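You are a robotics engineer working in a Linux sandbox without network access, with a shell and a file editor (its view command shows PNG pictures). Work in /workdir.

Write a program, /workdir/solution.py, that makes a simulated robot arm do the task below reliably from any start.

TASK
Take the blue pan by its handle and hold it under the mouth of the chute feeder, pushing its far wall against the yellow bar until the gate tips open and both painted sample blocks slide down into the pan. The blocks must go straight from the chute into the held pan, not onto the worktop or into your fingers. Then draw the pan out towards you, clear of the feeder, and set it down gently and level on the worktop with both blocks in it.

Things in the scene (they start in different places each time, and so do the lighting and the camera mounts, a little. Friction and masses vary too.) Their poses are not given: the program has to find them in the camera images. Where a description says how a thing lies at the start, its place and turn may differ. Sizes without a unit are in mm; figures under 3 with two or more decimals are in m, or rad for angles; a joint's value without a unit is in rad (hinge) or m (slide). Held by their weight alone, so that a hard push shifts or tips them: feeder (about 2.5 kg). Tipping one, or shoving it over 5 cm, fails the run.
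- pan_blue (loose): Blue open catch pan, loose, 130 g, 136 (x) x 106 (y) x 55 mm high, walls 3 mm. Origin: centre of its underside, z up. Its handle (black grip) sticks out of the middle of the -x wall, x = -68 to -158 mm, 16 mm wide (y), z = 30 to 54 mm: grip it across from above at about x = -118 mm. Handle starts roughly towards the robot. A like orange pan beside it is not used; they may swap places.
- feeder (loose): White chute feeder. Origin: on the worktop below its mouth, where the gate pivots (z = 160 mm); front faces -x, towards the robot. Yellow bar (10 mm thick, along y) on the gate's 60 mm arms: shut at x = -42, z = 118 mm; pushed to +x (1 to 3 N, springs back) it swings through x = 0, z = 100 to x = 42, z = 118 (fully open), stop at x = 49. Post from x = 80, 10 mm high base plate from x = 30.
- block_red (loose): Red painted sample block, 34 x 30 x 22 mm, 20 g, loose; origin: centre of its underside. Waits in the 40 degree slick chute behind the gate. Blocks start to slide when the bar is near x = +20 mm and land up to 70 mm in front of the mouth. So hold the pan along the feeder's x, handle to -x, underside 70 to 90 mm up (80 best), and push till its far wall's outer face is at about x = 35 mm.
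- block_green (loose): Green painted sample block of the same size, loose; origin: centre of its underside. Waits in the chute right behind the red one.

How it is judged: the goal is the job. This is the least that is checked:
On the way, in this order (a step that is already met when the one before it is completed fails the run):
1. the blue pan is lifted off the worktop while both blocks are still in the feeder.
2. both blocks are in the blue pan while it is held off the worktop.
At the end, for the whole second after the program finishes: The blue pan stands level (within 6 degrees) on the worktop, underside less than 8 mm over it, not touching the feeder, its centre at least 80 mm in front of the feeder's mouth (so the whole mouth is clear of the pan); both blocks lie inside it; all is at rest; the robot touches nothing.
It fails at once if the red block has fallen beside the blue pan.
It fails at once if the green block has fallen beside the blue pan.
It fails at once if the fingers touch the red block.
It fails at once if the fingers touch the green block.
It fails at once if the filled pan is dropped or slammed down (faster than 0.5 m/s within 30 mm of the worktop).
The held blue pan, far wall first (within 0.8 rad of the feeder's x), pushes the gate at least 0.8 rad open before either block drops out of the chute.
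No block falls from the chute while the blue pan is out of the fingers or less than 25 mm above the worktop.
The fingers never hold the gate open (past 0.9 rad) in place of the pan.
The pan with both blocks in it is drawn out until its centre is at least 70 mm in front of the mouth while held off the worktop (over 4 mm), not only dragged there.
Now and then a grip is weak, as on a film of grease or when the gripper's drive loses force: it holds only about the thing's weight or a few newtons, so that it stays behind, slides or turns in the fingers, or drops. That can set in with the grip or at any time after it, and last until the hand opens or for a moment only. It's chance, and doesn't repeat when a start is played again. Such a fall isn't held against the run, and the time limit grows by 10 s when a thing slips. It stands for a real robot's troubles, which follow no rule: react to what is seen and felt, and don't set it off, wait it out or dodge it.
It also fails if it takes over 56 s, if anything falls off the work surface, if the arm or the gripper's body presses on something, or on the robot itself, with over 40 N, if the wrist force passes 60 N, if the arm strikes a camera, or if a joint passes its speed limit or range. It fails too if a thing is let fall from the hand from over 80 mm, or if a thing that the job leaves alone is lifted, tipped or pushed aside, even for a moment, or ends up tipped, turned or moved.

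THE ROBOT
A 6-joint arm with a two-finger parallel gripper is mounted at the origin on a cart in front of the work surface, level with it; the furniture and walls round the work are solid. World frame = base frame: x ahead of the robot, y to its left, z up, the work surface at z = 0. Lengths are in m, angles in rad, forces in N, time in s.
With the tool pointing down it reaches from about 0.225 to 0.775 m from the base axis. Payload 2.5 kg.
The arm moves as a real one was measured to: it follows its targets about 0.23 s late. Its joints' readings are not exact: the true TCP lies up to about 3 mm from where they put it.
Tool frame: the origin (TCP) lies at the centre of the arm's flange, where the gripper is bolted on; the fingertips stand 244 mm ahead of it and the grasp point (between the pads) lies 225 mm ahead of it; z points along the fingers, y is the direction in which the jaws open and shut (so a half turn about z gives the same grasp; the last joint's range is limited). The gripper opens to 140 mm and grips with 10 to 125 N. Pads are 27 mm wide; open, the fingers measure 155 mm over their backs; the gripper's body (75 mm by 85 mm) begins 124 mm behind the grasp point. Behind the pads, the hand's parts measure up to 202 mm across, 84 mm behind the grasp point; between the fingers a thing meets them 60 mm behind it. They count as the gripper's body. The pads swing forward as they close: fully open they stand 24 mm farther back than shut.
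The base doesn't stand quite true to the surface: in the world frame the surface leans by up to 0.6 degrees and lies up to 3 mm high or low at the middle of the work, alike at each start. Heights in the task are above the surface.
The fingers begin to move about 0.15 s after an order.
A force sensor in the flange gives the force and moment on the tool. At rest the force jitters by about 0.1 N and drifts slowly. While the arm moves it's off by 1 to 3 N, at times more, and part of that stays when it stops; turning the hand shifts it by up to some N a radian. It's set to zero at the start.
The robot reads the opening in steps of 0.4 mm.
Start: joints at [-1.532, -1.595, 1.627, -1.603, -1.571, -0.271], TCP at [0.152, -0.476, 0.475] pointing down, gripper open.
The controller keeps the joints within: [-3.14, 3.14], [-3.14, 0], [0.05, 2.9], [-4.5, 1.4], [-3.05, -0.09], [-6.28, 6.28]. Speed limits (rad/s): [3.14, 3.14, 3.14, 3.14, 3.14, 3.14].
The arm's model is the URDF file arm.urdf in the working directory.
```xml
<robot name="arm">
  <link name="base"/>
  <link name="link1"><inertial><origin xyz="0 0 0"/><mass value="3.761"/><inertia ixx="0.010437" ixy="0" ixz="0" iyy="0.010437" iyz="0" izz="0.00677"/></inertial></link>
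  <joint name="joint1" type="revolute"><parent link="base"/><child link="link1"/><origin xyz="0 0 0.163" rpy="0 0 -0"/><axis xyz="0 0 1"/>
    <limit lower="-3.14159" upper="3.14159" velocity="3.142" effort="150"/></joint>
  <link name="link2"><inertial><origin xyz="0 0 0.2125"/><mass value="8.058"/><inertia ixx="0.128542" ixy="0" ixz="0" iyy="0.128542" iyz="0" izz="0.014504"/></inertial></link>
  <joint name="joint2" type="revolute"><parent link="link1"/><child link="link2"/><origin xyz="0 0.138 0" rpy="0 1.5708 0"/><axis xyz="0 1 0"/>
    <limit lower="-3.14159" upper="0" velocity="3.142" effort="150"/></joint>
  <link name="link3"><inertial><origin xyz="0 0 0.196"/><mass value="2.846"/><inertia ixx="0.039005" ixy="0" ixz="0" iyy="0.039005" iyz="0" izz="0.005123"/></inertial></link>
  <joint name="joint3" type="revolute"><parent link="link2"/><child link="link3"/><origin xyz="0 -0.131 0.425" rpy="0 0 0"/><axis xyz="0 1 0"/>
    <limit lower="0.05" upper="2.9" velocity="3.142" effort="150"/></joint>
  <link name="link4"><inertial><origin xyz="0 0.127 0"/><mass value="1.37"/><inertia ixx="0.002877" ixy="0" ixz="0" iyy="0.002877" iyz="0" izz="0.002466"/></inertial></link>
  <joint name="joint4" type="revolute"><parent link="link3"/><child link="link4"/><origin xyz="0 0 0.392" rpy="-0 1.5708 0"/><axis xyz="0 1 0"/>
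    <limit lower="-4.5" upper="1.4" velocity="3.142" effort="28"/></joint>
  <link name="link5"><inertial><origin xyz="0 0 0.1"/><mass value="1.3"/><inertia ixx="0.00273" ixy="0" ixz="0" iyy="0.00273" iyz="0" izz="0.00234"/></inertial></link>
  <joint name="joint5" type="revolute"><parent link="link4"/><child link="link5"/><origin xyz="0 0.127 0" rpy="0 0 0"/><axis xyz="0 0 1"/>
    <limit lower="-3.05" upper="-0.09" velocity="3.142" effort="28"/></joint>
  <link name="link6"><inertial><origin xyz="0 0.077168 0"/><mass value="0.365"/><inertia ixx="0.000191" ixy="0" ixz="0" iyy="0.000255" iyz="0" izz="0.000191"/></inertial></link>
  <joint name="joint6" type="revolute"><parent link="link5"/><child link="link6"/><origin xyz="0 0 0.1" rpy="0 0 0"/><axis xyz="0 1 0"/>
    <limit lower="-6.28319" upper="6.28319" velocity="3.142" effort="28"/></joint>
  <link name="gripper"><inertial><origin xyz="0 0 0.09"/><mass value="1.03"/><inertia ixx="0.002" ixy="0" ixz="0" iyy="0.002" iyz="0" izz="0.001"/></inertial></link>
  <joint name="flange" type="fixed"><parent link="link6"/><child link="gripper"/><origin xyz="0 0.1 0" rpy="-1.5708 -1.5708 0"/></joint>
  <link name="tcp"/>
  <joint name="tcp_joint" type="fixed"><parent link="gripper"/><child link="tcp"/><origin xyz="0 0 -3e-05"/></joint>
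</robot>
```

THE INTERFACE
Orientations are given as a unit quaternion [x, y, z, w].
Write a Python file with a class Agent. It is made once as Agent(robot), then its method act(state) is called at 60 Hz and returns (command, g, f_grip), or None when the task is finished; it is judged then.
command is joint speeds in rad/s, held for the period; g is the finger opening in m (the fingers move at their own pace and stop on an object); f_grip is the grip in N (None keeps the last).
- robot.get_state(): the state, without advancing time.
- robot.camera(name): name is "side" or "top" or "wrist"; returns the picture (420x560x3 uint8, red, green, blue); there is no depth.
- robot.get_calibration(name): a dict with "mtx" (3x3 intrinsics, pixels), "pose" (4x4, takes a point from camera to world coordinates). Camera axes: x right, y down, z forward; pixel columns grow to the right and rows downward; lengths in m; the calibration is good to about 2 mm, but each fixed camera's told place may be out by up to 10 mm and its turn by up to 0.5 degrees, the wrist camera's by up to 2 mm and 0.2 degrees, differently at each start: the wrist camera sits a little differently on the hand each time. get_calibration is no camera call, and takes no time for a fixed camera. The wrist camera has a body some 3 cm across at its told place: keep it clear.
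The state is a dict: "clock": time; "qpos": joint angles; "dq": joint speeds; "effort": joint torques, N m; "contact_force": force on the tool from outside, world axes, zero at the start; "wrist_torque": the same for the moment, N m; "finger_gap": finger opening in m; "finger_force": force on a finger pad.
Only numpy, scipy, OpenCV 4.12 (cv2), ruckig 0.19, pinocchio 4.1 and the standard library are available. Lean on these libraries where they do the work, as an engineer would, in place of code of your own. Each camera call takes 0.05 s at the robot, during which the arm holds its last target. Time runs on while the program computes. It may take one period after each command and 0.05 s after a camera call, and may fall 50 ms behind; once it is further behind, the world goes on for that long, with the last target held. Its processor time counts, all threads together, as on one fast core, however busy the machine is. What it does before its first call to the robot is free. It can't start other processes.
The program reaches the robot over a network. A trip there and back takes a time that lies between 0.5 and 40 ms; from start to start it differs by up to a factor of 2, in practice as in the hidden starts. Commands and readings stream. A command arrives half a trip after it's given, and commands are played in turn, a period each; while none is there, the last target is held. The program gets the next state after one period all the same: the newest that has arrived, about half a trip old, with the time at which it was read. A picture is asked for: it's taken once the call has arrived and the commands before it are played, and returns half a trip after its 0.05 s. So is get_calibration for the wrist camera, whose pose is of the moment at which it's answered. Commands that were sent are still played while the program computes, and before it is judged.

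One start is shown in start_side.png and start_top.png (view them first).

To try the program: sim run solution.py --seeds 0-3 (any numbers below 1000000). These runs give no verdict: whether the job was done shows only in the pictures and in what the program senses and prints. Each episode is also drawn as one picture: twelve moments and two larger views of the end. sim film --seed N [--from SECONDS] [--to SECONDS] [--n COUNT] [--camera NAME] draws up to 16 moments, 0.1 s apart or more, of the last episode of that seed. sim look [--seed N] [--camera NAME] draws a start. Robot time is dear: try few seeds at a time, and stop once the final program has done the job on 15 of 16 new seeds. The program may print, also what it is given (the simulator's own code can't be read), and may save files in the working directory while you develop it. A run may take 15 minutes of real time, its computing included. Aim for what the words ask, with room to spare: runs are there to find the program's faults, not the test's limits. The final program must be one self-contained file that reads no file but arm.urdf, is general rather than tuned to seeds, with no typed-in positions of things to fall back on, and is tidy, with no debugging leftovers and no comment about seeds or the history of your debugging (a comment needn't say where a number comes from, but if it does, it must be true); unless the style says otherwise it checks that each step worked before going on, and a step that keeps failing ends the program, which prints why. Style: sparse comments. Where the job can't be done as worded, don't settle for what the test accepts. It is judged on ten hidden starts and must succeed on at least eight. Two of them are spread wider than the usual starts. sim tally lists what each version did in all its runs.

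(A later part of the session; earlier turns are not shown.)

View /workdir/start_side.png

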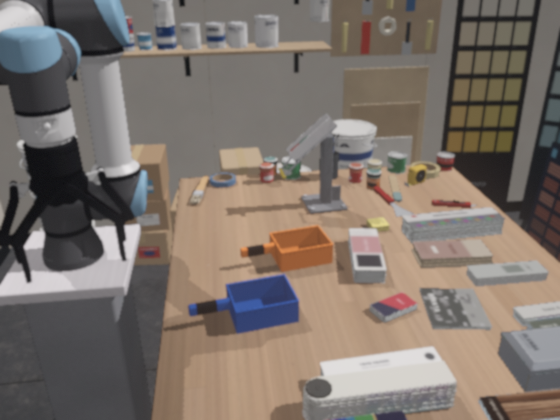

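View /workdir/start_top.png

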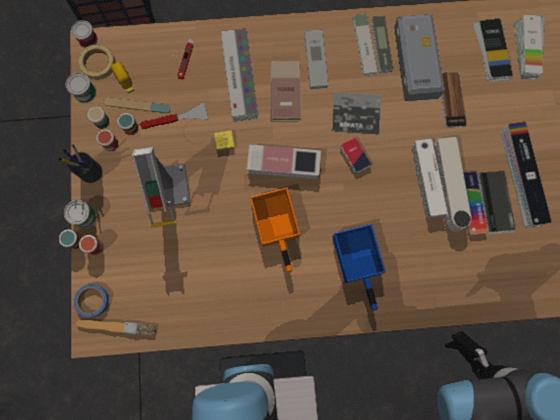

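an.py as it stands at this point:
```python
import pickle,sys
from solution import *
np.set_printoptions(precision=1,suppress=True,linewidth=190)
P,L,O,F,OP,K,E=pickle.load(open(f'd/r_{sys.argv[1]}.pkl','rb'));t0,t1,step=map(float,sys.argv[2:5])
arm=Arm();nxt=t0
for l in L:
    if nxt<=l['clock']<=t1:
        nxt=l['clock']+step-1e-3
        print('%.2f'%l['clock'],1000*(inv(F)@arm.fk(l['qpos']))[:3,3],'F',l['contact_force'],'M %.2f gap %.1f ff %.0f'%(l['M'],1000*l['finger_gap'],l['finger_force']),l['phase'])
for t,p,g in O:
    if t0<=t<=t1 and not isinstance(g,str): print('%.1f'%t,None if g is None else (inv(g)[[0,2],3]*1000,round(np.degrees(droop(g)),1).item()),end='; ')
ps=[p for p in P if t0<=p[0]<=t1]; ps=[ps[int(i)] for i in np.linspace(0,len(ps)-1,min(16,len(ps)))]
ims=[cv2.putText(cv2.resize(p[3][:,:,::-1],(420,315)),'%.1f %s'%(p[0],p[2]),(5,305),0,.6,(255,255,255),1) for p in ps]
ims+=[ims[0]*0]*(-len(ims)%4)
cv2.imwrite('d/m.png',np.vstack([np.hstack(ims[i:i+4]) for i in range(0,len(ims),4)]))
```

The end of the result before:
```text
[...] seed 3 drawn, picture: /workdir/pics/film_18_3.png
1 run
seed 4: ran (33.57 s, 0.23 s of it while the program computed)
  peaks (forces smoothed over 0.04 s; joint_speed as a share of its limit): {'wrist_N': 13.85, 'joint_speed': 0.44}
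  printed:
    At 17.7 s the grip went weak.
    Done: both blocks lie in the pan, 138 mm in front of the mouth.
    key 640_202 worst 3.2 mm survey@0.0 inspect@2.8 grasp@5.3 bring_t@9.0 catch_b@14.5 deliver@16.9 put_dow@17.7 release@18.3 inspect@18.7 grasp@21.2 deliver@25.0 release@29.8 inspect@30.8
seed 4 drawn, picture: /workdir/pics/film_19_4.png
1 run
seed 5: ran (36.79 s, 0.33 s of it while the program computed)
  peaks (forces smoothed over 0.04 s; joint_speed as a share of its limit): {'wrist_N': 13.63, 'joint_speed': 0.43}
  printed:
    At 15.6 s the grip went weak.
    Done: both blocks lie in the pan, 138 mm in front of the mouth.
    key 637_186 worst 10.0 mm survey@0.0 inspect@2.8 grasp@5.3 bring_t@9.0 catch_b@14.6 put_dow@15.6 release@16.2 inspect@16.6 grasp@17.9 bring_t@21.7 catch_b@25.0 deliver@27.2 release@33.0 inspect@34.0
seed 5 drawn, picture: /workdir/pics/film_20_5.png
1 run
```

```bash
cd /workdir; python an.py 568_251 13.4 32 0.3; cp d/m.png d/m1.png; python an.py 640_202 17 32 2 >/dev/null; cp d/m.png d/m2.png; python an.py 637_186 15 36 0.5; sim film --seed 3 --from 13.4 --to 26 --n 16
```

View /workdir/d/m1.png

View /workdir/d/m2.png

```text
13.41 [-216.7   -0.   121. ] F [-3.2 -0.8 -1.5] M 0.44 gap 12.0 ff 98 catch_blocks
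13.72 [-193.7   -0.   121. ] F [-3.9 -0.9 -2.3] M 0.54 gap 12.0 ff 98 catch_blocks
14.02 [-172.1    0.   120.9] F [-3.6  0.  -0.8] M 0.39 gap 16.0 ff 4 put_down_after_slip/wait
14.32 [-159.9   -0.1  121. ] F [-2.7 -0.6 -1.2] M 0.16 gap 16.0 ff 4 put_down_after_slip/wait
14.63 [-158.5   -0.   121. ] F [-3.  -0.3 -1.2] M 0.11 gap 16.0 ff 4 put_down_after_slip/move
14.93 [-158.6   -0.1  121. ] F [-2.7 -0.2 -1.6] M -0.01 gap 16.0 ff 4 put_down_after_slip/move
15.23 [-158.7   -0.1  127.7] F [-2.7 -0.7 -1.8] M 0.05 gap 16.0 ff 4 put_down_after_slip/move
15.53 [-159.    -0.1  133.2] F [-1.4 -0.6 -2. ] M 0.01 gap 16.0 ff 4 put_down_after_slip
15.83 [-168.4   -0.   122.1] F [-2.3 -0.2 -0.6] M 0.06 gap 16.0 ff 4 put_down_after_slip
16.13 [-183.5   -0.1   98.4] F [-2.4 -0.6 -0.8] M 0.08 gap 16.0 ff 4 put_down_after_slip
16.43 [-195.6   -0.1   71.2] F [-3.1 -0.  -0.2] M 0.06 gap 16.0 ff 4 put_down_after_slip
16.73 [-202.2   -0.1   51. ] F [-2.3 -0.5 -1.1] M 0.06 gap 16.0 ff 4 put_down_after_slip/wait
17.03 [-203.2   -0.1   47.4] F [-2.1  0.3 -0.3] M 0.01 gap 16.0 ff 4 put_down_after_slip/wait
17.33 [-203.2   -0.1   47.1] F [-2.   0.3 -0.4] M 0.02 gap 16.0 ff 4 put_down_after_slip/touch_down
17.63 [-203.3   -0.1   45.7] F [-1.8 -0.3 -0.4] M 0.05 gap 16.0 ff 4 put_down_after_slip/touch_down
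17.93 [-203.3   -0.1   43.2] F [-1.9  0.1 -0.4] M 0.05 gap 16.0 ff 4 put_down_after_slip/touch_down
18.23 [-203.1   -0.1   40.8] F [-2.8 -0.9  4.4] M 0.37 gap 16.0 ff 6 put_down_after_slip/touch_down/move
18.53 [-203.1   -0.1   41.4] F [-1.3 -0.7 -0.3] M 0.01 gap 38.3 ff 0 release/wait
18.83 [-203.2   -0.1   43.2] F [-1.4 -0.4 -1. ] M 0.02 gap 69.8 ff 0 release/move
19.13 [-202.6   -0.1   76.4] F [-1.8 -0.  -1.6] M 0.02 gap 69.8 ff 0 release/move
19.43 [-202.7   -0.1  106. ] F [-2.2 -0.4 -0.4] M 0.04 gap 69.8 ff 0 inspect/go/move
19.73 [-194.1   -0.1  130.9] F [-2.2 -0.4 -0.9] M 0.07 gap 69.8 ff 0 inspect/go/move
20.03 [-174.8   -0.1  177.2] F [-2.7  0.1  0.1] M -0.01 gap 69.8 ff 0 inspect/go/wait
20.33 [-170.5   -0.1  188.9] F [-2.9  0.  -0.7] M 0.03 gap 69.8 ff 0 inspect/go/wait
20.64 [-170.1   -0.1  189.9] F [-2.2  0.1 -1. ] M 0.03 gap 69.8 ff 0 grasp/move
20.94 [-172.1   -0.2  184.2] F [-1.   0.4  1.4] M -0.03 gap 69.8 ff 0 grasp/move
21.24 [-189.2   -0.7  136.9] F [-2.6  0.8 -0.6] M 0.03 gap 69.8 ff 0 grasp/move
21.54 [-202.    -1.1  104.3] F [-2.8  0.  -0.7] M 0.04 gap 69.8 ff 0 grasp/go/move
21.84 [-203.2   -1.1   79. ] F [-2.1 -0.4  0.5] M 0.02 gap 69.8 ff 0 grasp/go/move
22.14 [-203.8   -1.1   46.6] F [-2.  -0.9 -1. ] M 0.01 gap 69.8 ff 0 grasp/go/wait
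22.44 [-203.8   -1.2   41.4] F [-2.1  0.1 -0.1] M 0.02 gap 69.8 ff 0 grasp/go/wait
22.74 [-203.8   -1.2   41.1] F [-1.7 -0.1  0. ] M 0.01 gap 64.2 ff 0 grasp
23.04 [-203.6   -1.2   41.3] F [-2.7 -0.3  4.2] M 0.18 gap 12.0 ff 99 grasp/wait
23.34 [-203.6   -1.2   41.3] F [-1.8 -0.3  3.4] M -0.04 gap 12.0 ff 99 grasp/carry/watched
23.65 [-204.    -1.2   48.1] F [-1.5  0.1 -2.4] M 0.18 gap 12.0 ff 98 grasp/carry/watched
23.95 [-203.7   -1.2   64.8] F [-2.   0.5 -1.6] M 0.18 gap 12.0 ff 98 grasp/watched
24.25 [-203.8   -1.2   68.5] F [-2.3  0.2 -2.4] M 0.19 gap 12.0 ff 98 deliver/carry/watched
24.61 [-205.4   -1.1   68.8] F [-1.6  0.2 -2. ] M 0.16 gap 12.0 ff 98 deliver/carry/watched
24.91 [-220.8   -0.8   69. ] F [-1.7 -0.2 -2.1] M 0.20 gap 12.0 ff 98 deliver/carry/watched
25.22 [-245.4   -0.2   69. ] F [-1.2  0.4 -2.5] M 0.26 gap 12.0 ff 98 deliver/carry/watched
25.52 [-254.8   -0.    68.9] F [-1.8 -0.1 -2.2] M 0.20 gap 12.0 ff 98 deliver/watched
25.82 [-255.9   -0.    68.9] F [-1.6 -0.2 -2. ] M 0.18 gap 12.0 ff 98 deliver/carry/watched
26.12 [-255.9   -0.    65.6] F [-1.9  0.6 -1.7] M 0.18 gap 12.0 ff 98 deliver/carry/watched
26.43 [-256.    -0.    56.3] F [-1.5 -0.7 -1.9] M 0.18 gap 12.0 ff 98 deliver/watched
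26.73 [-256.    -0.    54.1] F [-1.9 -0.1 -1.9] M 0.19 gap 12.0 ff 98 deliver/watched
27.03 [-256.    -0.    53.9] F [-1.7 -0.2 -1.9] M 0.18 gap 12.0 ff 98 deliver/touch_down
27.33 [-256.    -0.    53.4] F [-2.  -0.5 -2.1] M 0.18 gap 12.0 ff 98 deliver/touch_down
27.63 [-256.    -0.    51.1] F [-1.8 -0.7 -2.5] M 0.18 gap 12.0 ff 98 deliver/touch_down
27.93 [-256.    -0.    48.5] F [-1.5 -0.8 -1.7] M 0.18 gap 12.0 ff 98 deliver/touch_down
28.23 [-256.    -0.    45.8] F [-2.  -0.8 -2.2] M 0.18 gap 12.0 ff 98 deliver/touch_down
28.53 [-256.    -0.    43.1] F [-1.9 -0.  -2. ] M 0.18 gap 12.0 ff 98 deliver/touch_down
28.83 [-255.4   -0.    41. ] F [-5.2 -0.3 11.5] M 0.67 gap 12.0 ff 100 deliver/touch_down/move
29.13 [-255.8   -0.    41.3] F [-2.2  0.1 -0.3] M 0.03 gap 34.3 ff 0 release/wait
29.43 [-256.    -0.1   42.6] F [-1.4  0.2 -0.7] M 0.01 gap 69.8 ff 0 release/move
29.73 [-255.3   -0.    73.7] F [-1.8  0.6 -1. ] M 0.03 gap 69.8 ff 0 release/move
30.03 [-255.4   -0.   105.2] F [-1.6  0.4  0.4] M 0.03 gap 69.8 ff 0 inspect/go/move
30.33 [-247.9   -0.   128.3] F [-3.  -1.  -1.9] M 0.06 gap 69.8 ff 0 inspect/go/move
30.63 [-228.2   -0.   175.6] F [-1.2 -0.8  0.8] M -0.03 gap 69.8 ff 0 inspect/go/wait
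30.93 [-223.3   -0.   188.7] F [-1.9 -0.1 -0.3] M 0.01 gap 69.8 ff 0 inspect/go/wait
13.6 (array([-117.9,   41.6]), 0.2); 13.9 (array([-117.9,   40.9]), 0.6); 14.6 (array([-118.2,   40.1]), 29.8); 23.2 (array([-117.6,   42.8]), -0.4); 23.4 (array([-117.6,   43. ]), -0.1); 23.7 (array([-117.6,   43. ]), 0.0); 24.0 (array([-117.6,   42.9]), 0.1); 24.2 (array([-117.6,   42.9]), 0.1); 24.5 (array([-117.6,   42.8]), 0.2); 24.8 (array([-117.4,   42.9]), 0.1); 25.1 (array([-117.4,   42.7]), 0.2); 25.4 (array([-117.4,   42.6]), 0.2); 25.7 (array([-117.4,   42.8]), 0.2); 26.0 (array([-117.4,   42.8]), 0.2); 26.3 (array([-117.4,   42.8]), 0.2); 26.6 (array([-117.4,   42.8]), 0.2); 26.9 (array([-117.4,   42.9]), 0.1); 15.00 [-254.8    0.   120.9] F [-2.1 -3.5 -0.9] M 0.29 gap 12.4 ff 98 catch_blocks
15.50 [-225.3   -0.   121. ] F [-3.3 -4.1 -1.5] M 0.54 gap 12.4 ff 98 catch_blocks
16.00 [-198.5   -0.   121. ] F [-2.1 -3.9  0.2] M 0.13 gap 29.9 ff 0 put_down_after_slip/wait
16.50 [-197.1   -0.   121. ] F [-1.7 -3.7 -0.2] M 0.13 gap 39.1 ff 0 release
17.00 [-193.2    0.   129.2] F [-1.8 -2.8  0.1] M 0.21 gap 69.8 ff 0 inspect/go/move
17.50 [-165.9   -0.   185.8] F [-1.5 -3.1  0.3] M 0.07 gap 69.8 ff 0 inspect/go/wait
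18.01 [-164.1   -0.   189.9] F [-1.7 -3.4 -0.6] M 0.09 gap 69.8 ff 0 grasp/move
18.51 [-182.1    8.5  163.2] F [ 0.1 -5.2  0.2] M 0.06 gap 69.8 ff 0 grasp/move
19.01 [-224.1   27.1  102.6] F [-2.2 -2.7  0.2] M 0.13 gap 69.8 ff 0 grasp/go/move
19.51 [-226.2   28.    50.4] F [-1.9 -3.1 -1.1] M 0.09 gap 69.8 ff 0 grasp/go/wait
20.01 [-226.4   28.1   41.2] F [-2.  -3.5  0.3] M 0.10 gap 69.8 ff 0 grasp
20.51 [-226.1   28.    41.2] F [-2.2 -3.4  4. ] M 0.09 gap 12.0 ff 99 grasp/wait
21.03 [-226.5   28.    44.4] F [-1.6 -3.  -0.7] M 0.17 gap 12.0 ff 99 grasp/carry/watched
21.54 [-226.3   28.    67.3] F [-1.6 -3.  -1.4] M 0.15 gap 12.0 ff 99 grasp/watched
22.10 [-228.4   27.    68.8] F [-0.9 -2.8 -1.2] M 0.15 gap 12.0 ff 99 bring_to_feeder/carry/watched
22.60 [-252.1   15.    69. ] F [-1.8 -3.3 -0.5] M 0.24 gap 12.0 ff 99 bring_to_feeder/carry/watched
23.11 [-255.9   13.    84.1] F [-1.3 -3.5 -2.4] M 0.20 gap 12.0 ff 99 bring_to_feeder/carry/watched
23.62 [-255.9   13.   119. ] F [-2.2 -3.5 -1.6] M 0.20 gap 12.0 ff 99 bring_to_feeder/watched
24.12 [-256.    10.4  120.9] F [-1.9 -3.9 -1.1] M 0.24 gap 12.0 ff 99 bring_to_feeder/carry/watched
24.62 [-256.     0.3  120.9] F [-1.9 -3.2 -1.5] M 0.20 gap 12.0 ff 99 bring_to_feeder/watched
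25.13 [-256.    -0.   120.9] F [-1.9 -3.3 -1.1] M 0.20 gap 12.0 ff 99 catch_blocks
25.63 [-238.5   -0.   121. ] F [-2.  -3.3 -1.4] M 0.27 gap 12.0 ff 99 catch_blocks
26.14 [-201.7   -0.   120.9] F [-4.1 -3.1 -0.5] M 0.66 gap 12.0 ff 99 catch_blocks
26.65 [-165.5    0.   120.6] F [-4.  -3.3 -5. ] M 1.53 gap 12.0 ff 98 catch_blocks
27.16 [-154.8    0.   120.4] F [-4.1 -3.9 -3.3] M 1.30 gap 12.0 ff 99 catch_blocks/watched
27.67 [-159.4   -0.   120.4] F [-2.9 -3.8 -3.5] M 1.14 gap 12.0 ff 98 deliver/carry/watched
28.17 [-200.6   -0.   121. ] F [-3.2 -3.4 -1.3] M 0.56 gap 12.0 ff 99 deliver/carry/watched
28.68 [-246.    0.  121.] F [-2.4 -3.7 -1.6] M 0.28 gap 12.0 ff 99 deliver/carry/watched
29.22 [-255.9   -0.   120.9] F [-1.2 -3.3 -1.5] M 0.22 gap 12.0 ff 99 deliver/carry/watched
29.73 [-255.9   -0.   111. ] F [-2.8 -4.3 -0.9] M 0.29 gap 12.0 ff 99 deliver/carry/watched
30.23 [-255.9   -0.    72.1] F [-2.  -2.3 -0.4] M 0.25 gap 12.0 ff 99 deliver/carry/watched
30.73 [-256.1   -0.    54.4] F [-1.6 -2.8 -1.2] M 0.24 gap 12.0 ff 99 deliver/watched
31.24 [-256.1   -0.    53.9] F [-1.5 -3.4 -1.3] M 0.23 gap 12.0 ff 99 deliver/touch_down
31.74 [-256.   -0.   51.] F [-1.7 -3.8 -1.2] M 0.24 gap 12.0 ff 99 deliver/touch_down
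32.24 [-256.1   -0.    46.5] F [-1.5 -3.1 -1. ] M 0.24 gap 12.0 ff 99 deliver/touch_down
32.74 [-256.1   -0.    42. ] F [-1.9 -3.2 -1. ] M 0.23 gap 12.0 ff 99 deliver/touch_down
33.24 [-256.    -0.    41.3] F [-1.2 -3.5  0.1] M 0.08 gap 38.3 ff 0 release/wait
33.74 [-255.9   -0.    60.8] F [-1.1 -3.5 -0.6] M 0.11 gap 69.8 ff 0 release/move
34.24 [-255.1    0.   110.1] F [-1.7 -2.8 -0.6] M 0.14 gap 69.8 ff 0 inspect/go/move
34.74 [-227.6   -0.   177.3] F [-1.4 -4.1  0.7] M 0.09 gap 69.8 ff 0 inspect/go/wait
35.24 [-223.     0.   189.8] F [-1.7 -3.6 -0.4] M 0.11 gap 69.8 ff 0 inspect/go/wait
15.1 (array([-118.3,   39.3]), 0.2); 15.4 (array([-118.4,   39.3]), 0.1); 20.6 (array([-117.6,   41.8]), -0.4); 20.7 (array([-117.6,   41.8]), -0.4); 21.0 (array([-117.5,   41.4]), 0.1); 21.3 (array([-117.4,   41. ]), 0.4); 21.6 (array([-117.4,   40.8]), 0.5); 21.7 (array([-117.4,   41.3]), 0.2); 22.0 (array([-117.5,   41.5]), 0.1); 22.3 (array([-117.4,   41.5]), 0.1); 22.6 (array([-117.4,   41.4]), 0.2); 22.9 (array([-117.4,   41.4]), 0.3); 23.2 (array([-117.4,   41.4]), 0.3); 23.5 (array([-117.4,   41.6]), 0.2); 23.9 (array([-117.4,   41.4]), 0.2); 24.1 (array([-117.4,   41.6]), 0.2); 24.5 (array([-117.4,   41.6]), 0.1); 24.8 (array([-117.4,   41.6]), 0.2); 25.1 (array([-117.4,   41.5]), 0.2); 25.4 (array([-117.4,   41.7]), 0.1); 25.7 (array([-117.4,   41.7]), 0.1); 26.0 (array([-117.4,   41.5]), 0.3); 26.3 (array([-117.4,   41.5]), 0.3); 26.6 (array([-117.3,   41.2]), 0.7); 26.9 (array([-117.3,   41.2]), 0.8); 27.0 (array([-117.2,   41.3]), 0.7); 27.2 (array([-117.2,   41.3]), 0.7); 27.5 (array([-117.2,   41.4]), 0.7); 27.8 (array([-117.2,   41.4]), 0.8); 28.1 (array([-117.3,   41.1]), 0.6); 28.4 (array([-117.4,   41.4]), 0.3); 28.7 (array([-117.4,   41.4]), 0.3); 29.0 (array([-117.4,   41.4]), 0.3); 29.1 (array([-117.4,   41.5]), 0.3); 29.4 (array([-117.4,   41.5]), 0.3); 29.7 (array([-117.4,   41.6]), 0.2); 30.0 (array([-117.4,   41.5]), 0.3); 30.3 (array([-117.3,   41.4]), 0.4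); 30.6 (array([-117.4,   41.3]), 0.4); 30.9 (array([-117.4,   41.4]), 0.4); picture: /workdir/pics/part_0_3.png
```

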